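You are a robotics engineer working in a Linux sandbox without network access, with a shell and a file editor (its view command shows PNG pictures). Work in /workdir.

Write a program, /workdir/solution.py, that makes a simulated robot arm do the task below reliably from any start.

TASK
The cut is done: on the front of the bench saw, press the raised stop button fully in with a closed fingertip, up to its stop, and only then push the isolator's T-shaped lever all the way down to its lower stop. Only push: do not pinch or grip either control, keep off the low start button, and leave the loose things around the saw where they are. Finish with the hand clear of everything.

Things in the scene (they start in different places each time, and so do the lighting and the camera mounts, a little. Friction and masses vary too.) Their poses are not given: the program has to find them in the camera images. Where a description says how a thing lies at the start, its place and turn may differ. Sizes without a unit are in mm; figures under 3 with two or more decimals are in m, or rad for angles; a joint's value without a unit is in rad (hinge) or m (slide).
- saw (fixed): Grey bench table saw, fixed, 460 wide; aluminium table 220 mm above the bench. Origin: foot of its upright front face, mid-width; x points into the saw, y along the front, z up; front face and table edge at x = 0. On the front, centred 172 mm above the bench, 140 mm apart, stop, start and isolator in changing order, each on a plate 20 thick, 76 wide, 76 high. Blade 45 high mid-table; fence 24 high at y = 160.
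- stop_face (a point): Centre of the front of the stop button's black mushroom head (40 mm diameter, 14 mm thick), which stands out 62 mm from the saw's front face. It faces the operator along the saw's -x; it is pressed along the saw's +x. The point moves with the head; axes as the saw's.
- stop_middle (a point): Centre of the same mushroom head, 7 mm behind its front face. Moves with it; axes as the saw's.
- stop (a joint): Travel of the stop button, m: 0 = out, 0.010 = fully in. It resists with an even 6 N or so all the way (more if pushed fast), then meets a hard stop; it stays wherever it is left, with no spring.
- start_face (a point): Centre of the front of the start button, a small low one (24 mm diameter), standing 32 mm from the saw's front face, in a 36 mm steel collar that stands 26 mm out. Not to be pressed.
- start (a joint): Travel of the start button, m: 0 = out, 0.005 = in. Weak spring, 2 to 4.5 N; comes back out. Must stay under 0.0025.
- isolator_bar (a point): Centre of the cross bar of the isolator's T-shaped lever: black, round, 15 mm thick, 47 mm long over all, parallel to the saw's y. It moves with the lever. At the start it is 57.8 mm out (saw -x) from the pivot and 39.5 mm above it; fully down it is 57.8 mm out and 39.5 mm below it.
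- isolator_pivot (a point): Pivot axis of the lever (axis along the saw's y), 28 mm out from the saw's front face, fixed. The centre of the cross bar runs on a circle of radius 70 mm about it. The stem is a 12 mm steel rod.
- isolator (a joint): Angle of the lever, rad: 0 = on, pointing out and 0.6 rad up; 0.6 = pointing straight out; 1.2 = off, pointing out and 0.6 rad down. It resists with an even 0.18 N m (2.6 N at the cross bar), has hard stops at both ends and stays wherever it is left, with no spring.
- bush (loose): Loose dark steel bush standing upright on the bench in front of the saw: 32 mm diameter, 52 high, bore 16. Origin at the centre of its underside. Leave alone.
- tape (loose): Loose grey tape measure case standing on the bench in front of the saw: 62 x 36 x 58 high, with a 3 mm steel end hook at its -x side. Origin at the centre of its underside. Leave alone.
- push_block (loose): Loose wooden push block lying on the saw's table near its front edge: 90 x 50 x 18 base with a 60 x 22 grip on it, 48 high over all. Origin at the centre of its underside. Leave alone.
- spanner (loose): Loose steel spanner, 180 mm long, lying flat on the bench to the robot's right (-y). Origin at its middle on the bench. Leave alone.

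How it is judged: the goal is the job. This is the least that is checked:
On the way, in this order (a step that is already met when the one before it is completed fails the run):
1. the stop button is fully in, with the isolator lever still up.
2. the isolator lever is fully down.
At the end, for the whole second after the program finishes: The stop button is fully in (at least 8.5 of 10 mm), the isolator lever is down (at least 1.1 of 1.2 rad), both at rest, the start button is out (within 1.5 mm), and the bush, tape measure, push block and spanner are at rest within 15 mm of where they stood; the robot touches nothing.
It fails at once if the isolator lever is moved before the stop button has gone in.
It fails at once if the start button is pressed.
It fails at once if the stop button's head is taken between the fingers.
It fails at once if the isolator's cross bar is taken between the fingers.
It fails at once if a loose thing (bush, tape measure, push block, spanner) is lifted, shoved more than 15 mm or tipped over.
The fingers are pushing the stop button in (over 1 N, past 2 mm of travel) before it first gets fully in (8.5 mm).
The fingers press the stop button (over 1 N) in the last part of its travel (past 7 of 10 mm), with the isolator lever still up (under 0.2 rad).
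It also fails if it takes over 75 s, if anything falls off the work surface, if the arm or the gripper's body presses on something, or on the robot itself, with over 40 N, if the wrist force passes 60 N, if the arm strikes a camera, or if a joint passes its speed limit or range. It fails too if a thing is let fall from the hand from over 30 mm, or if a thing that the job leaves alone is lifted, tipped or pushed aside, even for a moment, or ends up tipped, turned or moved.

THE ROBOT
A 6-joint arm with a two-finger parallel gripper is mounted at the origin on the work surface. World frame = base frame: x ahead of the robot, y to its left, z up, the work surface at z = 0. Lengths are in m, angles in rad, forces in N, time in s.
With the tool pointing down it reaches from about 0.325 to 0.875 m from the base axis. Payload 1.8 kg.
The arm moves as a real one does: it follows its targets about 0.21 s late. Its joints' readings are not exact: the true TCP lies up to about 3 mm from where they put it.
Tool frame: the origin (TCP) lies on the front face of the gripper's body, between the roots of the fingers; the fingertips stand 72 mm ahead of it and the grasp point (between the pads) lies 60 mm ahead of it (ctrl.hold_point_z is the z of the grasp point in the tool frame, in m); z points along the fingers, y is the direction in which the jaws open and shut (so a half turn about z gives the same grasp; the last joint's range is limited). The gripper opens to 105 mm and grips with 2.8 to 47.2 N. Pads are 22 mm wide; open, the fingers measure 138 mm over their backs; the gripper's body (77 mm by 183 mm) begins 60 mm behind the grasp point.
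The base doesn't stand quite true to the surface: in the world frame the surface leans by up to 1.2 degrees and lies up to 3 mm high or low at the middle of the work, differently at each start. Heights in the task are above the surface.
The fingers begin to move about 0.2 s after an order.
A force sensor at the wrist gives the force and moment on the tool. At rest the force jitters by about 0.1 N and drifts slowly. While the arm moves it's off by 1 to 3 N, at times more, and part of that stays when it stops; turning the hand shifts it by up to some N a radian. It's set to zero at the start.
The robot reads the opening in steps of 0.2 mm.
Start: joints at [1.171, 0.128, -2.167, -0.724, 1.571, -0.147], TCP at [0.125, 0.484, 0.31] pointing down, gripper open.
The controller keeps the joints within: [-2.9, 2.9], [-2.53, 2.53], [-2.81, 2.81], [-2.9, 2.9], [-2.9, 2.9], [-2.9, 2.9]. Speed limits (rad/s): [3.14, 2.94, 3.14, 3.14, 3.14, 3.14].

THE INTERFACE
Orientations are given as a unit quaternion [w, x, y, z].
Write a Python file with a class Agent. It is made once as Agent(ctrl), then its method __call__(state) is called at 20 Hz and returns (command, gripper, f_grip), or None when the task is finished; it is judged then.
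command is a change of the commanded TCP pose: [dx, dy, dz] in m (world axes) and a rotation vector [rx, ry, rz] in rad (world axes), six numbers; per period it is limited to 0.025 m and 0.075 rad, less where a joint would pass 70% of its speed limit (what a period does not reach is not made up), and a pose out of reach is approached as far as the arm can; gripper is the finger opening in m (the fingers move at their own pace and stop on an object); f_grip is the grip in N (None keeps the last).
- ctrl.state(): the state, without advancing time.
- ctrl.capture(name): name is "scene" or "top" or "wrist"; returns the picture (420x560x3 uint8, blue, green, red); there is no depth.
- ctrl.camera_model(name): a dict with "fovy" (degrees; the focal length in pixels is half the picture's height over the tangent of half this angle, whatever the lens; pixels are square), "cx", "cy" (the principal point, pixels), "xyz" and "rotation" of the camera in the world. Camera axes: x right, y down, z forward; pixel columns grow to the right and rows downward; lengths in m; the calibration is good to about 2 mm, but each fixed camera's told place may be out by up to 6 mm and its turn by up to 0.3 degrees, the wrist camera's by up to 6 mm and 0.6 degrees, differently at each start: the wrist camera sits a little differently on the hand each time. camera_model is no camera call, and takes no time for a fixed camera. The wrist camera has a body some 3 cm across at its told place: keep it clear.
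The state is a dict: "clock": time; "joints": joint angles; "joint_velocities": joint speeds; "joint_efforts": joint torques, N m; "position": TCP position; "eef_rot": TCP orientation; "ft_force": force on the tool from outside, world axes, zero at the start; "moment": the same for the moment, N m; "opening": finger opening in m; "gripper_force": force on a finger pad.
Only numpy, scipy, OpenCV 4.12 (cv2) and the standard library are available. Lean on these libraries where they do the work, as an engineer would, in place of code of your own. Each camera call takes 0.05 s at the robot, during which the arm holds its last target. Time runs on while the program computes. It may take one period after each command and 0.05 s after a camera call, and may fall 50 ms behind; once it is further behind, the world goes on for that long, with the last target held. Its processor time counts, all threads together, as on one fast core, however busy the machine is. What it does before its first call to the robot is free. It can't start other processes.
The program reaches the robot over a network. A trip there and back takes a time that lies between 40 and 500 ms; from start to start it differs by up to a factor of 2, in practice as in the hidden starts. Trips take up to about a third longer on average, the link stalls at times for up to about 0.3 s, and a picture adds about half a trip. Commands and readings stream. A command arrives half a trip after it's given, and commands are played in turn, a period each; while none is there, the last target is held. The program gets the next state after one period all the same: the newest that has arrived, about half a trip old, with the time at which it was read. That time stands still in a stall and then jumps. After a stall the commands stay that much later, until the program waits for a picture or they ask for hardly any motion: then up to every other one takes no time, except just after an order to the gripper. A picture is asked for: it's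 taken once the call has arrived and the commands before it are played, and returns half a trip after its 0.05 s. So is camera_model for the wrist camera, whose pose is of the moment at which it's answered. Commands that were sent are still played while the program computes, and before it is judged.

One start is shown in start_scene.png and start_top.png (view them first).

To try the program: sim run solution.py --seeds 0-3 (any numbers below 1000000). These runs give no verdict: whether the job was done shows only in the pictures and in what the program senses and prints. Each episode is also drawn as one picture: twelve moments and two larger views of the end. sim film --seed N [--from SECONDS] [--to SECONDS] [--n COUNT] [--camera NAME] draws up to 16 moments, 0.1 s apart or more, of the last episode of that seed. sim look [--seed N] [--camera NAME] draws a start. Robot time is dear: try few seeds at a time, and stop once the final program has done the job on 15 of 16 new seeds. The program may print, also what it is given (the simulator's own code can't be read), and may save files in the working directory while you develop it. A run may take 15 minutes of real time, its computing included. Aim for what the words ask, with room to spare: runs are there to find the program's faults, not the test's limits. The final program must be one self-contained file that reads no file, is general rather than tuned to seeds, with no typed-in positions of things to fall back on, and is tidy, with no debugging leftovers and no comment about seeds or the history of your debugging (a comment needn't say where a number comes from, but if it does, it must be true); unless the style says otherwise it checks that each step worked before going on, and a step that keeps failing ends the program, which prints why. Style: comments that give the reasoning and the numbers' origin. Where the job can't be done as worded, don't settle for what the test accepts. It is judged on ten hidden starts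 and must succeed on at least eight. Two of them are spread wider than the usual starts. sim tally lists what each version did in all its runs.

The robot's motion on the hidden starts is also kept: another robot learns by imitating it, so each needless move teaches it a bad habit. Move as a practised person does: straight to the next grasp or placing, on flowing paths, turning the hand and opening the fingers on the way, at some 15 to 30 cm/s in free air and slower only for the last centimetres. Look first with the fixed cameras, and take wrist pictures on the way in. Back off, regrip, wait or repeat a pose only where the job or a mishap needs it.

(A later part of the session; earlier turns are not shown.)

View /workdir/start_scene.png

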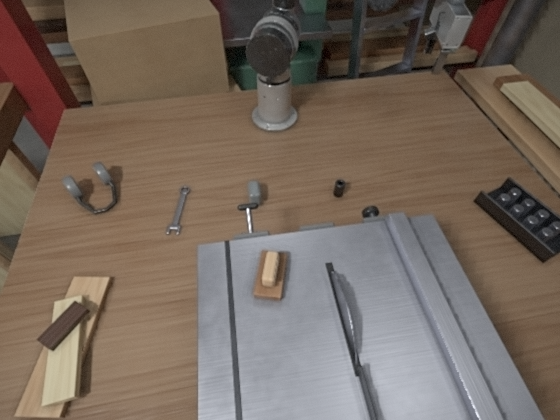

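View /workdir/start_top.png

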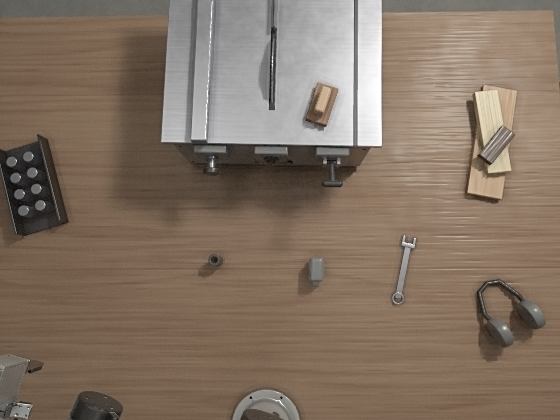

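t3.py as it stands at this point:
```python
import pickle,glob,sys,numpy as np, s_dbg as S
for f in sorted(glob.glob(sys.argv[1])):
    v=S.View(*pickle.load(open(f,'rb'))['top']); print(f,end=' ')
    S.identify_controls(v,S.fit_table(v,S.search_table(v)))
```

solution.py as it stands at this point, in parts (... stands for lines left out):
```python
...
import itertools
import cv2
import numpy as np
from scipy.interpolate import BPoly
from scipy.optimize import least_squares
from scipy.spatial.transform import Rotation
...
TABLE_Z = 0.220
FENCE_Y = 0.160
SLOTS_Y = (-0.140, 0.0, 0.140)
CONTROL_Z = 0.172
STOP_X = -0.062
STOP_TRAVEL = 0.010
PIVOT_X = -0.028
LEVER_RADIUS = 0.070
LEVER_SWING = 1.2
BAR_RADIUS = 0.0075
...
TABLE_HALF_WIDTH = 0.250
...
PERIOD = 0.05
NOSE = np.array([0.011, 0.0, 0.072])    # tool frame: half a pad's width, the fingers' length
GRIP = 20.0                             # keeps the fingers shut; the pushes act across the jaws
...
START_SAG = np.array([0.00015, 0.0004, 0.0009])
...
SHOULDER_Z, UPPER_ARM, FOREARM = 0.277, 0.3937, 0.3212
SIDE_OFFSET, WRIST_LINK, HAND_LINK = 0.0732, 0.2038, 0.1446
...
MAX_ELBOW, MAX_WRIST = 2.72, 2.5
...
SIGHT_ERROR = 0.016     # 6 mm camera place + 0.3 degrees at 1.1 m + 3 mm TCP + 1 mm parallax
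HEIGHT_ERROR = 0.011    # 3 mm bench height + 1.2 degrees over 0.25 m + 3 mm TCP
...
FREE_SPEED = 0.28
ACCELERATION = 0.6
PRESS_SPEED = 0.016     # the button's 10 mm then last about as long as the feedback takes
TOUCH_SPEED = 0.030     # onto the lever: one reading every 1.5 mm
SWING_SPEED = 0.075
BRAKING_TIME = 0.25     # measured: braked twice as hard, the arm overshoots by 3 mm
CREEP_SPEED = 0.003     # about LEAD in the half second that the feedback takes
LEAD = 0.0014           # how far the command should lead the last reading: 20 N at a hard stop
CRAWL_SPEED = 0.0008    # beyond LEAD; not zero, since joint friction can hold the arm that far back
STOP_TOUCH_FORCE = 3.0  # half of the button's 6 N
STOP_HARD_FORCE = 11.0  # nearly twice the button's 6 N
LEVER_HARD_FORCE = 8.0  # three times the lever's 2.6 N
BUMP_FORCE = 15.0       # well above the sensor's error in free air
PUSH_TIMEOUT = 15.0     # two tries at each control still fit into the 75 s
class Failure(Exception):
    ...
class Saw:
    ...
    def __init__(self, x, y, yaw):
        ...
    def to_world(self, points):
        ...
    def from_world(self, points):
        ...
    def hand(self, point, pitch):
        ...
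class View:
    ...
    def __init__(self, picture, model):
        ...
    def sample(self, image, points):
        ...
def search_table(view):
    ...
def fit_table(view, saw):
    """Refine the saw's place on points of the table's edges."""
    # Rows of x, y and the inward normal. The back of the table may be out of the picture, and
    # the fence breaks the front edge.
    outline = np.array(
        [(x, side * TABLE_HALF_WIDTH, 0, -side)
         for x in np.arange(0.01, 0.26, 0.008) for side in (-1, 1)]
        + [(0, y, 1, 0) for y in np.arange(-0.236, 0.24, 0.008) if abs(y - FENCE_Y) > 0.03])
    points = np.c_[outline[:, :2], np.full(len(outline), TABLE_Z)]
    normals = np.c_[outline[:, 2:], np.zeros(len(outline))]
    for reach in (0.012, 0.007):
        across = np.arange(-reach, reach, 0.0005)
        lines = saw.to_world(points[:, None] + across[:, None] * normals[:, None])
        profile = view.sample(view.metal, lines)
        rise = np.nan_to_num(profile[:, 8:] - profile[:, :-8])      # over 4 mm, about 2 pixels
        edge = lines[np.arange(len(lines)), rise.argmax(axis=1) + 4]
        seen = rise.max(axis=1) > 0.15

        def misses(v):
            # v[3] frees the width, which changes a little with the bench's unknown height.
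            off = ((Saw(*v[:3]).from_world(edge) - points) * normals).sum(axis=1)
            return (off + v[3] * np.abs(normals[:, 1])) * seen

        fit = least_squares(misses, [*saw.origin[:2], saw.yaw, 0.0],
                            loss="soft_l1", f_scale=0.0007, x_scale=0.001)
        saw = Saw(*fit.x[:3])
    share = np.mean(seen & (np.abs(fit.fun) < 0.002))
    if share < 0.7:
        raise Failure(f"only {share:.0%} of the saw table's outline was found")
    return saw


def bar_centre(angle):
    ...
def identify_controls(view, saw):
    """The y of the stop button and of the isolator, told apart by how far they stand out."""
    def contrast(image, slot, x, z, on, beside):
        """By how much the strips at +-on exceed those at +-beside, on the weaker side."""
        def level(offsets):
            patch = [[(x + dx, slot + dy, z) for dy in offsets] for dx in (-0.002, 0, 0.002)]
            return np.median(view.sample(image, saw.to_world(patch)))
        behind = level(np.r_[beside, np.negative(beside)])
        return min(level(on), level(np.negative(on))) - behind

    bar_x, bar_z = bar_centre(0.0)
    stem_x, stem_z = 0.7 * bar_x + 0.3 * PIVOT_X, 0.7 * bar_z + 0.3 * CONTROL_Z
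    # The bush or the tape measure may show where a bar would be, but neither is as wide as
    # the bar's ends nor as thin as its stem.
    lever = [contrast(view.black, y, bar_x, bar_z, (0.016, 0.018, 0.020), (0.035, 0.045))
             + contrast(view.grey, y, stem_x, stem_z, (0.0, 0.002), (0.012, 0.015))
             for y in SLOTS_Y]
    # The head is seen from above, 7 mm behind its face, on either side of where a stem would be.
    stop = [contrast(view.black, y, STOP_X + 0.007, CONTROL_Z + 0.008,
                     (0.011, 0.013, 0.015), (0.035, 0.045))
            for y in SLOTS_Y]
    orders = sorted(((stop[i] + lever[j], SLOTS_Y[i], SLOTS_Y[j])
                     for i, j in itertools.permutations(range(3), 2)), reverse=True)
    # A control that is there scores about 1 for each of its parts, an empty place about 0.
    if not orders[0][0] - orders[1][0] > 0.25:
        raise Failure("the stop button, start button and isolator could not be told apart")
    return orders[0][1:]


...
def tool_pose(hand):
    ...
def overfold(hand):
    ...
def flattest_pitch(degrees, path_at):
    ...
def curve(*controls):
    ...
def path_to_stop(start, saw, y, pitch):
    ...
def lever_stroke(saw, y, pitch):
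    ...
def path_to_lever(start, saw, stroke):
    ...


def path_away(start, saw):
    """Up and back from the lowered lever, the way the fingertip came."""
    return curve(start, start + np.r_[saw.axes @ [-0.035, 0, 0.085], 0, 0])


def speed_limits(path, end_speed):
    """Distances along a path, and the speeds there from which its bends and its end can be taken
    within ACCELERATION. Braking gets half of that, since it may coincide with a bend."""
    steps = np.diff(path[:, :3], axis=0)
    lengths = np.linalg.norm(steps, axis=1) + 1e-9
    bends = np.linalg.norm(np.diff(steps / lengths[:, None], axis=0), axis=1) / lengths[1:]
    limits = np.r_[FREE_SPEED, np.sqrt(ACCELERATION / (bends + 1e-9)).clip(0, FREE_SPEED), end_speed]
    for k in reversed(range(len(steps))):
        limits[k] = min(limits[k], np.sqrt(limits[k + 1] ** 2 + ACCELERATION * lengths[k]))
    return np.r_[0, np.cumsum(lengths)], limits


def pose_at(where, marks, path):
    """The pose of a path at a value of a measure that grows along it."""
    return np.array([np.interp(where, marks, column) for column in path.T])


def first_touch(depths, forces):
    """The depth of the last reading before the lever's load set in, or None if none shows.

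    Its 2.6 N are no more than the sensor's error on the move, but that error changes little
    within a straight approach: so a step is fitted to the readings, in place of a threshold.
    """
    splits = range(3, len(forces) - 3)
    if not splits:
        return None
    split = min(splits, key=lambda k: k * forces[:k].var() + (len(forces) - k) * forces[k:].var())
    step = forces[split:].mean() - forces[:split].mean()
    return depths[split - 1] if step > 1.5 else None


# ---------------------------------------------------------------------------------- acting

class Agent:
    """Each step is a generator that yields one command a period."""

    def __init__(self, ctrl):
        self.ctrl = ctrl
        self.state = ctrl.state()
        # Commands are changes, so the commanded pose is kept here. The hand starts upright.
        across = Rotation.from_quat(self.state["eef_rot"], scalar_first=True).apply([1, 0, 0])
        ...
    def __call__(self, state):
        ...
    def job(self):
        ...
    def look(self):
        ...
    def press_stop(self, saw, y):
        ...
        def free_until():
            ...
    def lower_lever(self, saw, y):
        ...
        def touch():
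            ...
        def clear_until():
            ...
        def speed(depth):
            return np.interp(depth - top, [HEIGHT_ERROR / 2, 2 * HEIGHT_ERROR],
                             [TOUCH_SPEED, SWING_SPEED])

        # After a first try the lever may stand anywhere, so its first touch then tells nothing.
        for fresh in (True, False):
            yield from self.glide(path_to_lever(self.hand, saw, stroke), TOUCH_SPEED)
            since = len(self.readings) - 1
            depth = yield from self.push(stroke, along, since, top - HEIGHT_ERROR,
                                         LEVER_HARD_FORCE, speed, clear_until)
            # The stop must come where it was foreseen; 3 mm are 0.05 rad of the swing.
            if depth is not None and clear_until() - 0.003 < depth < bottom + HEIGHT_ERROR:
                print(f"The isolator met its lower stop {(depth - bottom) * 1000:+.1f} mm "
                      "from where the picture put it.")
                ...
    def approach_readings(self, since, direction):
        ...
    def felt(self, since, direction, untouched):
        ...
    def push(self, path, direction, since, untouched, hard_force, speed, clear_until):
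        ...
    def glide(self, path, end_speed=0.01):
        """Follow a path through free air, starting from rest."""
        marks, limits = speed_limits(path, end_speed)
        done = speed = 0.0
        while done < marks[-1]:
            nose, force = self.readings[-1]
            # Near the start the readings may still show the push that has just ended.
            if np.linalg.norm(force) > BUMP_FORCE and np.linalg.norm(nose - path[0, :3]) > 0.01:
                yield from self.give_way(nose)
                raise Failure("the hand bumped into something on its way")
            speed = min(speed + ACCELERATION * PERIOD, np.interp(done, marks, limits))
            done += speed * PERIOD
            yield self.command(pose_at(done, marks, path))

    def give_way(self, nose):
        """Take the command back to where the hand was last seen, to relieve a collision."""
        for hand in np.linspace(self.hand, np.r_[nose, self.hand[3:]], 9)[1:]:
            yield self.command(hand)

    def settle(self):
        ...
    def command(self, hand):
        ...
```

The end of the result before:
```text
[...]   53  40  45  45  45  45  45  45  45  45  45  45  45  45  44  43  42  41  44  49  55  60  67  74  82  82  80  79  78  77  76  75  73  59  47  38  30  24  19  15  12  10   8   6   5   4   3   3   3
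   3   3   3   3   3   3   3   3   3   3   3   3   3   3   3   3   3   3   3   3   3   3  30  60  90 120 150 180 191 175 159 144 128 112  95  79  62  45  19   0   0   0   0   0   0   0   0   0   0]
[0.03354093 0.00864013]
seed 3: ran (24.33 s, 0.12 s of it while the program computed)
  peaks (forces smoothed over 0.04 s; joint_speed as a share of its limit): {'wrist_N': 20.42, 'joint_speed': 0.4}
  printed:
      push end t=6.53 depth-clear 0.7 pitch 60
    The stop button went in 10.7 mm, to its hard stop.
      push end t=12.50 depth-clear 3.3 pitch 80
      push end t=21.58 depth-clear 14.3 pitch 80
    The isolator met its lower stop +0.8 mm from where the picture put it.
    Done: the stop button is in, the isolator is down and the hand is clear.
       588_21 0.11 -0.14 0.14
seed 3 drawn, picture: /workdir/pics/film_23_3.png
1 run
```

```bash
cd /workdir; python3 - <<'E'
s=open('solution.py').read()
def rep(a,b):
    global s
    assert s.count(a)==1,a
    s=s.replace(a,b)
a=s.index("    # The head is seen from above"); b=s.index("    orders = sorted")
s=s[:a]+'''    # The head is seen from above, 7 mm behind its face, on either side of where a stem would be.
    # Greyness counts as well, because a highlight can spoil its blackness.
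    stop = [sum(contrast(image, y, STOP_X + 0.007, CONTROL_Z + 0.008,
                         (0.011, 0.013, 0.015), (0.035, 0.045))
                for image in (view.black, view.grey))
            for y in SLOTS_Y]
'''+s[b:]
rep("# A control that is there scores about 1 for each of its parts, an empty place about 0.","# Measured: a control scores 1 or more in its own place and mostly under 0.5 in another's.")
rep('''        marks, limits = speed_limits(path, end_speed)
        done = speed = 0.0
        while done < marks[-1]:
''','''        for hand in paced(path, end_speed):
''')
rep('''            speed = min(speed + ACCELERATION * PERIOD, np.interp(done, marks, limits))
            done += speed * PERIOD
            yield self.command(pose_at(done, marks, path))
''','''            yield self.command(hand)
''')
a=s.index("def speed_limits"); b=s.index("def first_touch")
s=s[:a]+'''def pose_at(where, marks, path):
    """The pose of a path at a value of a measure that grows along it."""
    return np.array([np.interp(where, marks, column) for column in path.T])


def paced(path, end_speed):
    """One pose a period along a path, from rest, as fast as its bends and its end allow.
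    Braking gets half of ACCELERATION, since it may coincide with a bend."""
    steps = np.diff(path[:, :3], axis=0)
    lengths = np.linalg.norm(steps, axis=1) + 1e-9
    marks = np.r_[0, np.cumsum(lengths)]
    bends = np.linalg.norm(np.diff(steps / lengths[:, None], axis=0), axis=1) / lengths[1:]
    limits = np.r_[FREE_SPEED, np.sqrt(ACCELERATION / (bends + 1e-9)), end_speed].clip(0, FREE_SPEED)
    for k in reversed(range(len(steps))):
        limits[k] = min(limits[k], np.sqrt(limits[k + 1] ** 2 + ACCELERATION * lengths[k]))
    done, speed = [0.0], 0.0
    while done[-1] < marks[-1]:
        speed = min(speed + ACCELERATION * PERIOD, np.interp(done[-1], marks, limits))
        done.append(done[-1] + speed * PERIOD)
    # Scaled so that the last step is a whole one, and the next move follows without a jolt.
    return [pose_at(d * marks[-1] / done[-1], marks, path) for d in done[1:]]


'''+s[b:]
open('solution.py','w').write(s)
open('s_dbg.py','w').write(s.replace("    # Measured: a control scores","    print(np.round(lever,2),np.round(stop,2),'margin %.2f'%(orders[0][0]-orders[1][0]))\n    # ").replace("    if share < 0.7","    print('share %.2f'%share,end=' ')\n    if share < 0.7"))
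E
python3 t3.py 'data/p*'; OMP_NUM_THREADS=1 python3 off.py | tail -6; awk 'length>100' solution.py
```

```text
data/p0.pkl share 0.99 [0.   1.26 0.06] [-0.02  0.04  1.34] margin 1.26
data/p1.pkl share 0.98 [ 1.33  0.02 -0.01] [ 0.04  0.76 -0.01] margin 0.77
data/p10.pkl share 0.99 [ 0.01 -0.07  1.01] [-0.03  0.9   0.05] margin 0.93
data/p11.pkl share 0.99 [ 0.05  1.43 -0.  ] [ 1.21  0.15 -0.01] margin 1.22
data/p2.pkl share 1.00 [0.04 0.03 1.14] [0.01 0.75 0.06] margin 0.74
data/p3.pkl share 1.00 [-0.04  0.01  1.05] [ 1.01 -0.03  0.13] margin 1.04
data/p4.pkl share 0.97 [ 1.21 -0.03  0.02] [0.1  1.21 0.  ] margin 1.19
data/p5.pkl share 0.99 [-0.01  1.36 -0.01] [-0.05  0.06  1.  ] margin 1.05
data/p6.pkl share 0.97 [-0.12 -0.03  1.27] [-0.02  1.04  0.01] margin 1.06
data/p7.pkl share 0.99 [ 1.43  0.49 -0.02] [0.08 0.04 0.65] margin 0.62
data/p8.pkl share 1.00 [-0.05 -0.15  1.45] [1.32 0.05 0.01] margin 1.27
data/p9.pkl share 0.99 [0.01 0.09 1.61] [0.03 1.32 0.16] margin 1.29
0.47 {'Abar': 21, 'Ahead': 27, 'Atable': 47, 'Aq3': -2.82, 'Aq4': -2.13, 'Bbar': 21, 'Btable': 20, 'Bq3': -2.75, 'Bq4': -2.07, 'Shead': 47, 'Stable': 28, 'Sq3': -2.77, 'Sq4': -1.68, 'Chead': 43, 'Ctable': 22, 'Cq3': -2.78, 'Cq4': -1.71} [60. 85. 85. 80. 80. 90.]
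0.5 {'Abar': 25, 'Ahead': 27, 'Atable': 47, 'Aq3': -2.75, 'Aq4': -2.11, 'Bbar': 21, 'Btable': 20, 'Bq3': -2.67, 'Bq4': -2.04, 'Shead': 47, 'Stable': 28, 'Sq3': -2.72, 'Sq4': -1.69, 'Chead': 43, 'Ctable': 22, 'Cq3': -2.72, 'Cq4': -1.72} [60. 80. 85. 80. 80. 90.]
0.53 {'Abar': 28, 'Ahead': 27, 'Atable': 47, 'Aq3': -2.72, 'Aq4': -2.22, 'Bbar': 21, 'Btable': 20, 'Bq3': -2.61, 'Bq4': -2.12, 'Shead': 50, 'Stable': 42, 'Sq3': -2.67, 'Sq4': -1.61, 'Chead': 45, 'Ctable': 37, 'Cq3': -2.67, 'Cq4': -1.64} [60. 70. 85. 80. 80. 85.]
0.58 {'Abar': 33, 'Ahead': 27, 'Atable': 47, 'Aq3': -2.71, 'Aq4': -2.27, 'Bbar': 21, 'Btable': 20, 'Bq3': -2.6, 'Bq4': -2.14, 'Shead': 53, 'Stable': 48, 'Sq3': -2.58, 'Sq4': -1.58, 'Chead': 48, 'Ctable': 47, 'Cq3': -2.58, 'Cq4': -1.6} [60. 60. 75. 80. 80. 80.]
0.65 {'Abar': 39, 'Ahead': 27, 'Atable': 47, 'Aq3': -2.68, 'Aq4': -2.2, 'Bbar': 21, 'Btable': 20, 'Bq3': -2.46, 'Bq4': -2.09, 'Shead': 53, 'Stable': 48, 'Sq3': -2.37, 'Sq4': -1.43, 'Chead': 48, 'Ctable': 47, 'Cq3': -2.38, 'Cq4': -1.45} [60. 60. 60. 80. 80. 80.]
0.72 {'Abar': 40, 'Ahead': 27, 'Atable': 47, 'Aq3': -2.59, 'Aq4': -1.98, 'Bbar': 21, 'Btable': 20, 'Bq3': -2.24, 'Bq4': -1.89, 'Shead': 53, 'Stable': 48, 'Sq3': -2.15, 'Sq4': -1.29, 'Chead': 48, 'Ctable': 47, 'Cq3': -2.18, 'Cq4': -1.31} [60. 60. 60. 80. 80. 80.]
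    limits = np.r_[FREE_SPEED, np.sqrt(ACCELERATION / (bends + 1e-9)), end_speed].clip(0, FREE_SPEED)
```

```bash
cd /workdir; cat > t4.py <<'E'
import pickle,glob,sys,cv2,numpy as np, solution as S
T=[]
for f in sorted(glob.glob('data/p*')):
    d=pickle.load(open(f,'rb'))['top']; v=S.View(*d); saw=S.fit_table(v,S.search_table(v)); ys,yl=S.identify_controls(v,saw)
    gx,gy=np.meshgrid(np.arange(0,-.09,-.0005),np.arange(.06,-.06,-.0005),indexing='ij')
    P=saw.to_world(np.stack([gx,gy+ys,gx*0+.18],-1))
    im=v.sample(d[0].astype('f4'),P)*1.4
    g=[np.repeat(((a-np.median(a))*120+100)[...,None],3,2) for a in (v.sample(v.grey,P),v.sample(v.black-v.grey,P))]
    for a in [im]+g:
        for s in(-26,26): cv2.circle(a,(120+s,110),2,(0,255,0))
    T.append(np.hstack([im]+g))
cv2.imwrite('c.png',np.hstack([np.vstack(T[:6]),np.vstack(T[6:])]).clip(0,255).astype('u1'))
E
python3 t4.py
```

View /workdir/c.png

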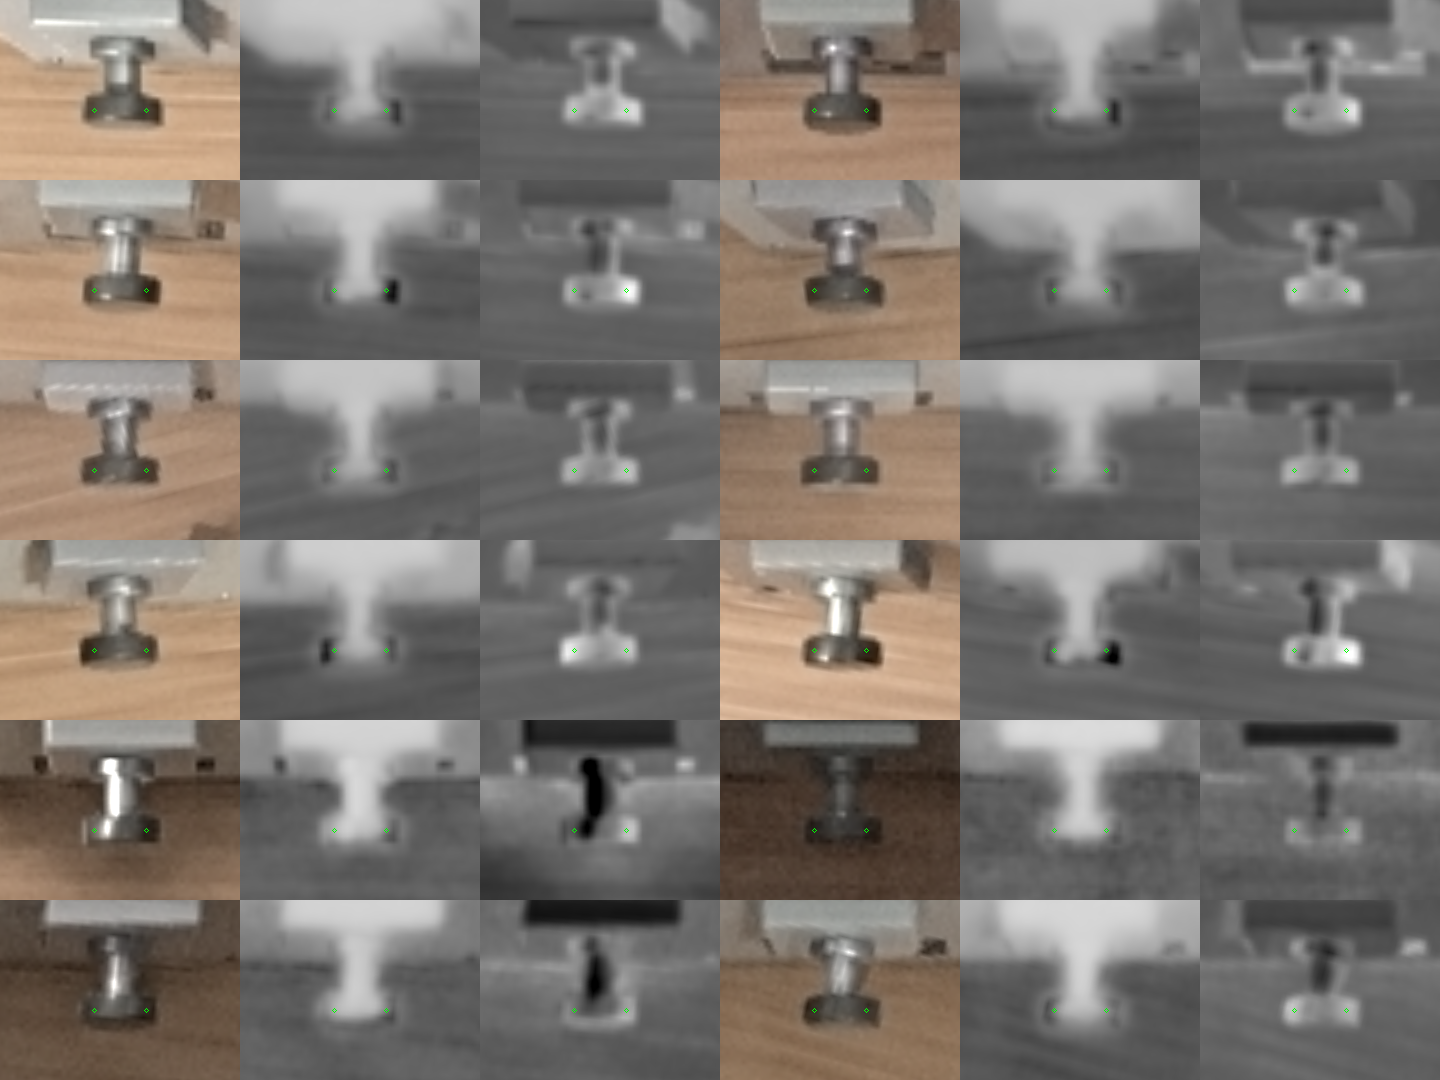

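```bash
cd /workdir; python3 - <<'E'
s=open('solution.py').read()
def rep(a,b):
    global s
    assert s.count(a)==1,a
    s=s.replace(a,b)
a=s.index("    # The head is seen from above"); b=s.index("    orders = sorted")
s=s[:a]+'''    # The head is seen from above, 7 mm behind its face. Its sides are black unless a highlight
    # falls on them; its middle is never brown.
    head_x, head_z = STOP_X + 0.007, CONTROL_Z + 0.008
    stop = [contrast(view.black, y, head_x, head_z, (0.011, 0.013, 0.015), (0.035, 0.045))
            + contrast(view.grey, y, head_x, head_z, (0.002, 0.005), (0.035, 0.045))
            for y in SLOTS_Y]
'''+s[b:]
rep("# Measured: a control scores 1 or more in its own place and mostly under 0.5 in another's.","# Measured: the right order leads the next best by about 1.")
rep('''    limits = np.r_[FREE_SPEED, np.sqrt(ACCELERATION / (bends + 1e-9)), end_speed].clip(0, FREE_SPEED)
''','''    in_bends = np.minimum(FREE_SPEED, np.sqrt(ACCELERATION / (bends + 1e-9)))
    limits = np.r_[FREE_SPEED, in_bends, end_speed]
''')
rep("from where the picture put it.","from its nominal height.")
rep('{(depth - bottom) * 1000:+.1f}','{(bottom - depth) * 1000:+.1f}')
open('solution.py','w').write(s)
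open('s_dbg.py','w').write(s.replace("    # Measured: the right order","    print(np.round(lever,2),np.round(stop,2),'margin %.2f'%(orders[0][0]-orders[1][0]))\n    # ").replace("    if share < 0.7","    print('share %.2f'%share,end=' ')\n    if share < 0.7"))
E
python3 t3.py 'data/p*'; cat solution.py
```

```text
data/p0.pkl share 0.99 [0.   1.26 0.06] [-0.01  0.42  1.73] margin 1.26
data/p1.pkl share 0.98 [ 1.33  0.02 -0.01] [ 0.52  1.58 -0.01] margin 1.34
data/p10.pkl share 0.99 [ 0.01 -0.07  1.01] [-0.02  1.4   0.37] margin 1.00
data/p11.pkl share 0.99 [ 0.05  1.43 -0.  ] [ 1.71  0.66 -0.02] margin 1.43
data/p2.pkl share 1.00 [0.04 0.03 1.14] [0.04 1.22 0.4 ] margin 1.10
data/p3.pkl share 1.00 [-0.04  0.01  1.05] [ 1.55 -0.05  0.47] margin 1.04
data/p4.pkl share 0.97 [ 1.21 -0.03  0.02] [ 0.47  1.61 -0.  ] margin 1.19
data/p5.pkl share 0.99 [-0.01  1.36 -0.01] [-0.05  0.53  1.51] margin 1.38
data/p6.pkl share 0.97 [-0.12 -0.03  1.27] [-0.01  1.41  0.5 ] margin 1.39
data/p7.pkl share 0.99 [ 1.43  0.49 -0.02] [0.53 0.05 1.33] margin 0.94
data/p8.pkl share 1.00 [-0.05 -0.15  1.45] [1.65 0.03 0.28] margin 1.60
data/p9.pkl share 0.99 [0.01 0.09 1.61] [0.02 1.83 0.65] margin 1.60
"""Shut a bench saw down: press its stop button in, then push its isolator lever down.

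One picture from the top camera gives the saw's place and the order of its controls, to about
a centimetre. That is enough to land on a 40 mm head and a 47 mm bar; the rest is done by touch.

The arm is stiff (about 14 N/mm, measured against both stops) and a force is seen half a second
or more after the command that caused it, so running into a hard stop and reacting would pass
the 60 N limit. Instead each control's first touch tells where its stop must be; the hand
brakes for that place and creeps the last millimetres until the stop is felt.

Units are m, rad, N and s. A hand pose is [x, y, z, yaw, pitch]: the place of the "nose", the
fingertip edge that faces the saw, and the fingers' heading and angle below the horizontal.
"""
import itertools

import cv2
import numpy as np
from scipy.interpolate import BPoly
from scipy.optimize import least_squares
from scipy.spatial.transform import Rotation

# The saw, in its own frame, from the task's description.
TABLE_Z = 0.220
FENCE_Y = 0.160
SLOTS_Y = (-0.140, 0.0, 0.140)
CONTROL_Z = 0.172
STOP_X = -0.062
STOP_TRAVEL = 0.010
PIVOT_X = -0.028
LEVER_RADIUS = 0.070
LEVER_SWING = 1.2
BAR_RADIUS = 0.0075
# Measured in top pictures: the table is 500 wide and overhangs the 460 body.
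TABLE_HALF_WIDTH = 0.250

# The robot.
PERIOD = 0.05
NOSE = np.array([0.011, 0.0, 0.072])    # tool frame: half a pad's width, the fingers' length
GRIP = 20.0                             # keeps the fingers shut; the pushes act across the jaws
# Measured: until its first move the arm rests this far short of its target, later within 0.3 mm.
START_SAG = np.array([0.00015, 0.0004, 0.0009])
# Link lengths, fitted to logged joint angles and TCP poses.
SHOULDER_Z, UPPER_ARM, FOREARM = 0.277, 0.3937, 0.3212
SIDE_OFFSET, WRIST_LINK, HAND_LINK = 0.0732, 0.2038, 0.1446
# How far joints 3 and 4 may fold, short of their limits of 2.81 and 2.9.
MAX_ELBOW, MAX_WRIST = 2.72, 2.5

# Where the controls may lie from where they are thought to be.
SIGHT_ERROR = 0.016     # 6 mm camera place + 0.3 degrees at 1.1 m + 3 mm TCP + 1 mm parallax
HEIGHT_ERROR = 0.011    # 3 mm bench height + 1.2 degrees over 0.25 m + 3 mm TCP

# Moving and feeling.
FREE_SPEED = 0.28
ACCELERATION = 0.6
PRESS_SPEED = 0.016     # the button's 10 mm then last about as long as the feedback takes
TOUCH_SPEED = 0.030     # onto the lever: one reading every 1.5 mm
SWING_SPEED = 0.075
BRAKING_TIME = 0.25     # measured: braked twice as hard, the arm overshoots by 3 mm
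CREEP_SPEED = 0.003     # about LEAD in the half second that the feedback takes
LEAD = 0.0014           # how far the command should lead the last reading: 20 N at a hard stop
CRAWL_SPEED = 0.0008    # beyond LEAD; not zero, since joint friction can hold the arm that far back
STOP_TOUCH_FORCE = 3.0  # half of the button's 6 N
STOP_HARD_FORCE = 11.0  # nearly twice the button's 6 N
LEVER_HARD_FORCE = 8.0  # three times the lever's 2.6 N
BUMP_FORCE = 15.0       # well above the sensor's error in free air
PUSH_TIMEOUT = 15.0     # two tries at each control still fit into the 75 s


class Failure(Exception):
    """A step did not work; the message says why."""


class Saw:
    """The saw's frame in the world, taken as upright on z = 0."""

    def __init__(self, x, y, yaw):
        self.origin = np.array([x, y, 0.0])
        self.yaw = yaw
        self.axes = Rotation.from_euler("z", yaw).as_matrix()

    def to_world(self, points):
        return np.asarray(points) @ self.axes.T + self.origin

    def from_world(self, points):
        return (points - self.origin) @ self.axes

    def hand(self, point, pitch):
        """The hand pose that faces the saw squarely with the nose at a point of the saw's frame."""
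        return np.r_[self.to_world(point), self.yaw, pitch]


# ---------------------------------------------------------------------------------- seeing

class View:
    """A picture from a fixed camera, read at points of the world."""

    def __init__(self, picture, model):
        self.place = np.asarray(model["xyz"])
        self.axes = Rotation.from_quat(model["rotation"], scalar_first=True).as_matrix()
        self.focal = picture.shape[0] / 2 / np.tan(np.radians(model["fovy"]) / 2)
        self.centre = np.array([model["cx"], model["cy"]])
        # Ratios and logarithms make contrasts independent of the lighting; the 8 calms the
        # noise in deep shadow. The bench is brown and the saw is not: the factor makes that
        # a step of about 1 in greyness.
        bgr = cv2.GaussianBlur(picture.astype(np.float32), (0, 0), 0.7) + 8
        total = bgr.sum(axis=2)
        self.grey = -8 * (bgr[..., 2] - bgr[..., 0]) / total
        self.metal = self.grey + np.log(total)
        self.black = self.grey - np.log(total)

    def sample(self, image, points):
        """Values at a 2-D array of world points, NaN outside the picture."""
        local = (points - self.place) @ self.axes
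        pixels = (self.centre + self.focal * local[..., :2] / local[..., 2:]).astype(np.float32)
        return cv2.remap(image, pixels, None, cv2.INTER_LINEAR,
                         borderMode=cv2.BORDER_CONSTANT, borderValue=float("nan"))


def search_table(view):
    """The saw's rough place: where a front edge and two side edges of bright metal all show."""
    cell = 0.005
    x, y = np.meshgrid(np.arange(0.3, 1.1, cell), np.arange(-0.8, 0.8, cell), indexing="ij")
    grid = np.stack([x, y, np.full_like(x, TABLE_Z)], axis=-1)
    half = round(TABLE_HALF_WIDTH / cell)
    found = []
    for yaw in np.radians(np.arange(-36, 37, 2)):
        turned = Saw(0, 0, yaw).to_world(grid)
        # Slopes are capped, so that a long edge counts for more than a short, strong one.
        slope_x, slope_y = (cv2.GaussianBlur(np.nan_to_num(slope).clip(-0.3, 0.3), (0, 0), 1)
                            for slope in np.gradient(view.sample(view.metal, turned)))
        front = cv2.blur(slope_x, (2 * half, 1))
        side = cv2.blur(slope_y, (1, half), anchor=(0, 0))
        score = (front.clip(0) * np.roll(side, half, axis=1).clip(0)
                 * np.roll(-side, -half, axis=1).clip(0))
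        best = np.unravel_index(score.argmax(), score.shape)
        found.append((score[best], *turned[best][:2], yaw))
    return Saw(*max(found)[1:])


def fit_table(view, saw):
    """Refine the saw's place on points of the table's edges."""
    # Rows of x, y and the inward normal. The back of the table may be out of the picture, and
    # the fence breaks the front edge.
    outline = np.array(
        [(x, side * TABLE_HALF_WIDTH, 0, -side)
         for x in np.arange(0.01, 0.26, 0.008) for side in (-1, 1)]
        + [(0, y, 1, 0) for y in np.arange(-0.236, 0.24, 0.008) if abs(y - FENCE_Y) > 0.03])
    points = np.c_[outline[:, :2], np.full(len(outline), TABLE_Z)]
    normals = np.c_[outline[:, 2:], np.zeros(len(outline))]
    for reach in (0.012, 0.007):
        across = np.arange(-reach, reach, 0.0005)
        lines = saw.to_world(points[:, None] + across[:, None] * normals[:, None])
        profile = view.sample(view.metal, lines)
        rise = np.nan_to_num(profile[:, 8:] - profile[:, :-8])      # over 4 mm, about 2 pixels
        edge = lines[np.arange(len(lines)), rise.argmax(axis=1) + 4]
        seen = rise.max(axis=1) > 0.15

        def misses(v):
            # v[3] frees the width, which changes a little with the bench's unknown height.
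            off = ((Saw(*v[:3]).from_world(edge) - points) * normals).sum(axis=1)
            return (off + v[3] * np.abs(normals[:, 1])) * seen

        fit = least_squares(misses, [*saw.origin[:2], saw.yaw, 0.0],
                            loss="soft_l1", f_scale=0.0007, x_scale=0.001)
        saw = Saw(*fit.x[:3])
    share = np.mean(seen & (np.abs(fit.fun) < 0.002))
    if share < 0.7:
        raise Failure(f"only {share:.0%} of the saw table's outline was found")
    return saw


def bar_centre(angle):
    """x and z of the isolator's cross bar at a lever angle."""
    rise = LEVER_SWING / 2 - angle
    return PIVOT_X - LEVER_RADIUS * np.cos(rise), CONTROL_Z + LEVER_RADIUS * np.sin(rise)


def identify_controls(view, saw):
    """The y of the stop button and of the isolator, told apart by how far they stand out."""
    def contrast(image, slot, x, z, on, beside):
        """By how much the strips at +-on exceed those at +-beside, on the weaker side."""
        def level(offsets):
            patch = [[(x + dx, slot + dy, z) for dy in offsets] for dx in (-0.002, 0, 0.002)]
            return np.median(view.sample(image, saw.to_world(patch)))
        behind = level(np.r_[beside, np.negative(beside)])
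        return min(level(on), level(np.negative(on))) - behind

    bar_x, bar_z = bar_centre(0.0)
    stem_x, stem_z = 0.7 * bar_x + 0.3 * PIVOT_X, 0.7 * bar_z + 0.3 * CONTROL_Z
    # The bush or the tape measure may show where a bar would be, but neither is as wide as
    # the bar's ends nor as thin as its stem.
    lever = [contrast(view.black, y, bar_x, bar_z, (0.016, 0.018, 0.020), (0.035, 0.045))
             + contrast(view.grey, y, stem_x, stem_z, (0.0, 0.002), (0.012, 0.015))
             for y in SLOTS_Y]
    # The head is seen from above, 7 mm behind its face. Its sides are black unless a highlight
    # falls on them; its middle is never brown.
    head_x, head_z = STOP_X + 0.007, CONTROL_Z + 0.008
    stop = [contrast(view.black, y, head_x, head_z, (0.011, 0.013, 0.015), (0.035, 0.045))
            + contrast(view.grey, y, head_x, head_z, (0.002, 0.005), (0.035, 0.045))
            for y in SLOTS_Y]
    orders = sorted(((stop[i] + lever[j], SLOTS_Y[i], SLOTS_Y[j])
                     for i, j in itertools.permutations(range(3), 2)), reverse=True)
    # Measured: the right order leads the next best by about 1.
    if not orders[0][0] - orders[1][0] > 0.25:
        raise Failure("the stop button, start button and isolator could not be told apart")
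    return orders[0][1:]


# -------------------------------------------------------------------------------- planning

def tool_pose(hand):
    """TCP position and orientation for a hand pose. The jaws lie level, the camera on top."""
    turn = Rotation.from_euler("ZYX", [hand[3], hand[4] - np.pi / 2, np.pi])
    return hand[:3] - turn.apply(NOSE), turn


def overfold(hand):
    """By how much the pose folds the elbow or the wrist too far (negative: it does not)."""
    position, turn = tool_pose(hand)
    fingers = turn.apply([0, 0, 1])
    wrist = position - HAND_LINK * fingers
    heading = np.arctan2(wrist[1], wrist[0]) - np.arcsin(SIDE_OFFSET / np.hypot(*wrist[:2]))
    # In the arm's plane, angles from the vertical. The wrist link is square to the fingers.
    ahead = np.array([np.cos(heading), np.sin(heading), 0.0])
    link = np.arctan2(-fingers[2], fingers @ ahead)
    out = wrist @ ahead - WRIST_LINK * np.sin(link)
    up = wrist[2] - WRIST_LINK * np.cos(link) - SHOULDER_Z
    elbow = np.arccos(np.clip((out ** 2 + up ** 2 - UPPER_ARM ** 2 - FOREARM ** 2)
                              / (2 * UPPER_ARM * FOREARM), -1, 1))
    shoulder = np.arctan2(out, up) - np.arctan2(FOREARM * np.sin(elbow),
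                                                UPPER_ARM + FOREARM * np.cos(elbow))
    return max(elbow - MAX_ELBOW, shoulder + elbow - link - MAX_WRIST)


def flattest_pitch(degrees, path_at):
    """The first pitch whose path the arm can follow, else the last: near the base, only a
    steep hand leaves the elbow room."""
    for pitch in np.radians(degrees):
        if max(overfold(hand) for hand in path_at(pitch)[::5]) < 0:
            break
    return pitch


def curve(*controls):
    """Hand poses along the Bezier curve with these control poses."""
    return BPoly(np.array(controls)[:, None], [0, 1])(np.linspace(0, 1, 101))


def path_to_stop(start, saw, y, pitch):
    """From the start to just before the stop button, arriving along its axis. The way stays
    high and in front of the saw, since the isolator may stand out 105 mm beside the button."""
    x = STOP_X - SIGHT_ERROR
    swing = saw.hand([x - 0.06, y + 0.05, CONTROL_Z + 0.09], (start[4] + pitch) / 2)
    return curve(start, (start + swing) / 2 + [0.03, 0.03, 0.02, 0, 0], swing,
                 saw.hand([x - 0.05, y, CONTROL_Z], pitch),
                 saw.hand([x - 0.025, y, CONTROL_Z], pitch),
                 saw.hand([x, y, CONTROL_Z], pitch))


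def lever_stroke(saw, y, pitch):
    """Hand poses that roll the flat fingertip over the bar through the lever's whole swing.

    The bar turns with the lever, so the nose goes from 14 mm to 5 mm past the bar's centre
    (7.5 mm x 1.2 rad): nothing slides, so friction cannot wedge the lever, and the bar stays
    under the 22 mm flat. The path runs straight on at both ends, for the height is unsure.
    Also returns the indices of the poses at which the swing should begin and end.
    """
    angle = np.linspace(0, LEVER_SWING, 61)
    bar_x, bar_z = bar_centre(angle)
    past = 0.014 - BAR_RADIUS * angle
    arc = np.c_[bar_x + past, np.full_like(angle, y),
                bar_z + BAR_RADIUS / np.sin(pitch) + past / np.tan(pitch)]
    steps = np.arange(1, 18)[:, None]       # 17 steps of 1.4 mm; about 20 mm in height
    points = np.vstack([arc[0] + steps[::-1] * (arc[0] - arc[1]), arc,
                        arc[-1] + steps * (arc[-1] - arc[-2])])
    return np.array([saw.hand(p, pitch) for p in points]), len(steps), len(steps) + len(arc) - 1


def path_to_lever(start, saw, stroke):
    """Straight back off whatever was touched, up over the bar's height, and into the stroke."""
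    back, up = np.r_[-saw.axes[:, 0], 0, 0], np.array([0, 0, 1, 0, 0])
    over = np.r_[start[:2], stroke[0, 2], stroke[0, 3:]] + 0.02 * back + 0.01 * up
    return curve(start, start + 0.035 * back, over, stroke[0] + 0.025 * up + 0.01 * back,
                 stroke[0] + 8 * (stroke[0] - stroke[1]), stroke[0])


def path_away(start, saw):
    """Up and back from the lowered lever, the way the fingertip came."""
    return curve(start, start + np.r_[saw.axes @ [-0.035, 0, 0.085], 0, 0])


def pose_at(where, marks, path):
    """The pose of a path at a value of a measure that grows along it."""
    return np.array([np.interp(where, marks, column) for column in path.T])


def paced(path, end_speed):
    """One pose a period along a path, from rest, as fast as its bends and its end allow.
    Braking gets half of ACCELERATION, since it may coincide with a bend."""
    steps = np.diff(path[:, :3], axis=0)
    lengths = np.linalg.norm(steps, axis=1) + 1e-9
    marks = np.r_[0, np.cumsum(lengths)]
    bends = np.linalg.norm(np.diff(steps / lengths[:, None], axis=0), axis=1) / lengths[1:]
    in_bends = np.minimum(FREE_SPEED, np.sqrt(ACCELERATION / (bends + 1e-9)))
    limits = np.r_[FREE_SPEED, in_bends, end_speed]
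    for k in reversed(range(len(steps))):
        limits[k] = min(limits[k], np.sqrt(limits[k + 1] ** 2 + ACCELERATION * lengths[k]))
    done, speed = [0.0], 0.0
    while done[-1] < marks[-1]:
        speed = min(speed + ACCELERATION * PERIOD, np.interp(done[-1], marks, limits))
        done.append(done[-1] + speed * PERIOD)
    # Scaled so that the last step is a whole one, and the next move follows without a jolt.
    return [pose_at(d * marks[-1] / done[-1], marks, path) for d in done[1:]]


def first_touch(depths, forces):
    """The depth of the last reading before the lever's load set in, or None if none shows.

    Its 2.6 N are no more than the sensor's error on the move, but that error changes little
    within a straight approach: so a step is fitted to the readings, in place of a threshold.
    """
    splits = range(3, len(forces) - 3)
    if not splits:
        return None
    split = min(splits, key=lambda k: k * forces[:k].var() + (len(forces) - k) * forces[k:].var())
    step = forces[split:].mean() - forces[:split].mean()
    return depths[split - 1] if step > 1.5 else None


# ---------------------------------------------------------------------------------- acting

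class Agent:
    """Each step is a generator that yields one command a period."""

    def __init__(self, ctrl):
        self.ctrl = ctrl
        self.state = ctrl.state()
        # Commands are changes, so the commanded pose is kept here. The hand starts upright.
        across = Rotation.from_quat(self.state["eef_rot"], scalar_first=True).apply([1, 0, 0])
        self.hand = np.array([0, 0, 0, np.arctan2(across[1], across[0]), np.pi / 2])
        self.hand[:3] = self.state["position"] + START_SAG + tool_pose(self.hand)[1].apply(NOSE)
        self.readings = []      # nose place and force, once for each state that is new
        self.commands = self.job()

    def __call__(self, state):
        if state["clock"] > self.state["clock"] or not self.readings:
            turn = Rotation.from_quat(state["eef_rot"], scalar_first=True)
            self.readings.append((state["position"] + turn.apply(NOSE), state["ft_force"]))
        self.state = state
        command = next(self.commands, None)
        return None if command is None else (command, 0.0, GRIP)

    def job(self):
        try:
            saw, stop_y, lever_y = self.look()
            saw = yield from self.press_stop(saw, stop_y)
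            yield from self.lower_lever(saw, lever_y)
            print("Done: the stop button is in, the isolator is down and the hand is clear.")
        except Failure as failure:
            print(f"Stopped: {failure}.")

    def look(self):
        for tries_left in (2, 1, 0):
            view = View(self.ctrl.capture("top"), self.ctrl.camera_model("top"))
            try:
                saw = fit_table(view, search_table(view))
                return (saw, *identify_controls(view, saw))
            except Failure:
                if not tries_left:
                    raise

    def press_stop(self, saw, y):
        """Press the stop button to its hard stop; returns the saw's frame as corrected by touch."""
        # The flatter the hand, the more the fingertip points at the button; 60 degrees keeps
        # the camera and the gripper's body well behind the nose and the wrist off the bench.
        pitch = flattest_pitch((60, 65, 70, 75, 80, 85),
                               lambda p: path_to_stop(self.hand, saw, y, p))
        yield from self.glide(path_to_stop(self.hand, saw, y, pitch), 2 * PRESS_SPEED)
        if self.state["opening"] > 0.003:
            raise Failure("the fingers did not close")

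        inward = saw.axes[:, 0]
        face = saw.to_world([STOP_X, y, CONTROL_Z]) @ inward
        # Even at its end this line is short of where a start button would be.
        line = curve(self.hand, saw.hand([STOP_X + STOP_TRAVEL + SIGHT_ERROR, y, CONTROL_Z], pitch))
        since = len(self.readings) - 1

        def free_until():
            """The last depth at which the button was surely untouched."""
            depths, forces = self.felt(since, inward, face - SIGHT_ERROR)
            touching = np.flatnonzero((forces > STOP_TOUCH_FORCE) & (depths > face - SIGHT_ERROR))
            # One reading alone over the threshold is noise, unless it is the newest.
            touching = [k for k in touching if forces[k:k + 2].min() > STOP_TOUCH_FORCE]
            free = depths[:touching[0]] if touching else depths
            return max([face - SIGHT_ERROR, *free])

        for hard_force in (STOP_HARD_FORCE, 1.5 * STOP_HARD_FORCE):     # firmer if it sticks
            depth = yield from self.push(line, inward, since, face - SIGHT_ERROR, hard_force,
                                         lambda at: PRESS_SPEED,
                                         lambda: free_until() + STOP_TRAVEL)
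            travel = 0.0 if depth is None else depth - free_until()
            if travel > 0.9 * STOP_TRAVEL:
                print(f"The stop button went in {travel * 1000:.1f} mm, to its hard stop.")
                return Saw(*(saw.origin + (depth - face - STOP_TRAVEL) * inward)[:2], saw.yaw)
        yield from self.glide(curve(self.hand, line[0]))
        raise Failure("no hard stop was felt behind the stop button" if depth is None else
                      f"the stop button went in only {travel * 1000:.1f} mm")

    def lower_lever(self, saw, y):
        """Push the isolator down to its hard stop and take the hand away."""
        # The fingertip's flat must face down, or it would push the raised lever into its pivot.
        pitch = flattest_pitch((80, 85, 90), lambda p: lever_stroke(saw, y, p)[0])
        stroke, begin, end = lever_stroke(saw, y, pitch)
        # Along the fingers, the flat meets the bar at the same depth wherever on it the bar lies.
        along = tool_pose(stroke[0])[1].apply([0, 0, 1])
        top, bottom = stroke[[begin, end], :3] @ along
        heading = stroke[1, :3] - stroke[0, :3]
        heading /= np.linalg.norm(heading)

        def touch():
            """The depth of the first touch, once the readings have passed all likely depths."""
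            noses, forces = self.approach_readings(since, along)
            depths = noses @ along
            if depths[-1] < top + 2 * HEIGHT_ERROR:
                return None
            near = np.abs(depths - top) < 2 * HEIGHT_ERROR
            return first_touch(depths[near], -forces[near] @ heading)

        def clear_until():
            # 2.5 mm short: near the end the nose comes to rest on the stem, that much higher.
            touched = touch() if fresh else None
            return (top - HEIGHT_ERROR if touched is None else touched) + bottom - top - 0.0025

        def speed(depth):
            return np.interp(depth - top, [HEIGHT_ERROR / 2, 2 * HEIGHT_ERROR],
                             [TOUCH_SPEED, SWING_SPEED])

        # After a first try the lever may stand anywhere, so its first touch then tells nothing.
        for fresh in (True, False):
            yield from self.glide(path_to_lever(self.hand, saw, stroke), TOUCH_SPEED)
            since = len(self.readings) - 1
            depth = yield from self.push(stroke, along, since, top - HEIGHT_ERROR,
                                         LEVER_HARD_FORCE, speed, clear_until)
            # The stop must come where it was foreseen; 3 mm are 0.05 rad of the swing.
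            if depth is not None and clear_until() - 0.003 < depth < bottom + HEIGHT_ERROR:
                print(f"The isolator met its lower stop {(bottom - depth) * 1000:+.1f} mm "
                      "from its nominal height.")
                yield from self.glide(path_away(self.hand, saw))
                yield from self.settle()
                return
        yield from self.glide(path_away(self.hand, saw))
        raise Failure("the isolator's lower stop was not felt" if depth is None else
                      "the isolator did not stop where its lower stop should be")

    def approach_readings(self, since, direction):
        """Nose places and forces from an index on, starting where the hand was furthest back:
        the readings lag, so the first of them still belong to the move before."""
        noses, forces = (np.array(column) for column in zip(*self.readings[since:]))
        first = np.argmin(noses @ direction)
        return noses[first:], forces[first:]

    def felt(self, since, direction, untouched):
        """Depths along a direction, and the force against it, in the readings from an index on.
        The sensor's error is taken from the last readings short of the depth `untouched`."""
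        noses, forces = self.approach_readings(since, direction)
        depths, forces = noses @ direction, -forces @ direction
        free = max(1, np.count_nonzero(depths < untouched))
        return depths, forces - np.median(forces[:free][-8:])

    def push(self, path, direction, since, untouched, hard_force, speed, clear_until):
        """Follow a path until a hard stop is felt. Returns its depth, or None if there is none.

        Depths are measured along `direction`. speed(depth) is the pace, and clear_until() the
        depth short of which no hard stop can be.
        """
        marks = path[:, :3] @ direction
        target = self.hand[:3] @ direction
        for _ in range(round(PUSH_TIMEOUT / PERIOD)):
            depths, forces = self.felt(since, direction, untouched)
            if forces[-1] > hard_force:
                return depths[-1]
            if depths[-1] > marks[-1] - 2 * LEAD:
                break
            clear = clear_until()
            creep = CREEP_SPEED if target < max(clear, depths[-1]) + LEAD else CRAWL_SPEED
            target += PERIOD * min(speed(target), creep + max(0, clear - target) / BRAKING_TIME)
            yield self.command(pose_at(target, marks, path))
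        return None

    def glide(self, path, end_speed=0.01):
        """Follow a path through free air, starting from rest."""
        for hand in paced(path, end_speed):
            nose, force = self.readings[-1]
            # Near the start the readings may still show the push that has just ended.
            if np.linalg.norm(force) > BUMP_FORCE and np.linalg.norm(nose - path[0, :3]) > 0.01:
                yield from self.give_way(nose)
                raise Failure("the hand bumped into something on its way")
            yield self.command(hand)

    def give_way(self, nose):
        """Take the command back to where the hand was last seen, to relieve a collision."""
        for hand in np.linspace(self.hand, np.r_[nose, self.hand[3:]], 9)[1:]:
            yield self.command(hand)

    def settle(self):
        """Check that the arm arrives where it was sent."""
        for _ in range(round(2.0 / PERIOD)):
            if np.linalg.norm(self.readings[-1][0] - self.hand[:3]) < 0.01:
                return
            yield np.zeros(6)
        raise Failure("the hand did not get clear of the saw")

    def command(self, hand):
        """The change of the TCP pose that leads to a new hand pose."""
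        (old_position, old_turn), (position, turn) = tool_pose(self.hand), tool_pose(hand)
        self.hand = hand
        return np.r_[position - old_position, (turn * old_turn.inv()).as_rotvec()]
```

```bash
cd /workdir; sed -i 's/# keeps the fingers shut; the pushes act across the jaws/# only has to keep the empty fingers shut/; s/The hand starts upright\./It starts pointing down./; s/# Even at its end this line is short of where a start button would be\./# The line ends 36 mm from the front face, short of the 32 mm of a start button./' solution.py; awk 'length>100' solution.py; sim run solution.py --seeds 100-107 | grep -v drawn
```

```text
seed 100: ran (13.42 s, 0.11 s of it while the program computed)
  peaks (forces smoothed over 0.04 s; joint_speed as a share of its limit): {'wrist_N': 19.09, 'joint_speed': 0.46}
  printed:
    The stop button went in 10.4 mm, to its hard stop.
    The isolator met its lower stop +1.3 mm from its nominal height.
    Done: the stop button is in, the isolator is down and the hand is clear.
seed 101: ran (16.01 s, 0.11 s of it while the program computed)
  peaks (forces smoothed over 0.04 s; joint_speed as a share of its limit): {'wrist_N': 20.38, 'joint_speed': 0.34}
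  printed:
    The stop button went in 10.7 mm, to its hard stop.
    The isolator met its lower stop -2.9 mm from its nominal height.
    Done: the stop button is in, the isolator is down and the hand is clear.
seed 102: ran (13.47 s, 0.12 s of it while the program computed)
  peaks (forces smoothed over 0.04 s; joint_speed as a share of its limit): {'wrist_N': 21.67, 'joint_speed': 0.6}
  printed:
    The stop button went in 10.7 mm, to its hard stop.
    The isolator met its lower stop +2.1 mm from its nominal height.
    Done: the stop button is in, the isolator is down and the hand is clear.
seed 103: ran (18.38 s, 0.12 s of it while the program computed)
  peaks (forces smoothed over 0.04 s; joint_speed as a share of its limit): {'wrist_N': 26.6, 'joint_speed': 0.31}
  printed:
    The stop button went in 10.6 mm, to its hard stop.
    The isolator met its lower stop -2.8 mm from its nominal height.
    Done: the stop button is in, the isolator is down and the hand is clear.
seed 104: ran (13.27 s, 0.1 s of it while the program computed)
  peaks (forces smoothed over 0.04 s; joint_speed as a share of its limit): {'wrist_N': 20.41, 'joint_speed': 0.62}
  printed:
    The stop button went in 10.3 mm, to its hard stop.
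    The isolator met its lower stop +3.7 mm from its nominal height.
    Done: the stop button is in, the isolator is down and the hand is clear.
seed 105: ran (13.07 s, 0.09 s of it while the program computed)
  peaks (forces smoothed over 0.04 s; joint_speed as a share of its limit): {'wrist_N': 23.9, 'joint_speed': 0.46}
  printed:
    The stop button went in 10.3 mm, to its hard stop.
    The isolator met its lower stop +4.1 mm from its nominal height.
    Done: the stop button is in, the isolator is down and the hand is clear.
seed 106: ran (14.74 s, 0.15 s of it while the program computed)
  peaks (forces smoothed over 0.04 s; joint_speed as a share of its limit): {'wrist_N': 26.82, 'joint_speed': 0.42}
  printed:
    The stop button went in 10.3 mm, to its hard stop.
    The isolator met its lower stop +1.6 mm from its nominal height.
    Done: the stop button is in, the isolator is down and the hand is clear.
seed 107: ran (13.97 s, 0.11 s of it while the program computed)
  peaks (forces smoothed over 0.04 s; joint_speed as a share of its limit): {'wrist_N': 25.75, 'joint_speed': 0.37}
  printed:
    The stop button went in 10.2 mm, to its hard stop.
    The isolator met its lower stop +1.5 mm from its nominal height.
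    Done: the stop button is in, the isolator is down and the hand is clear.
8 run
```

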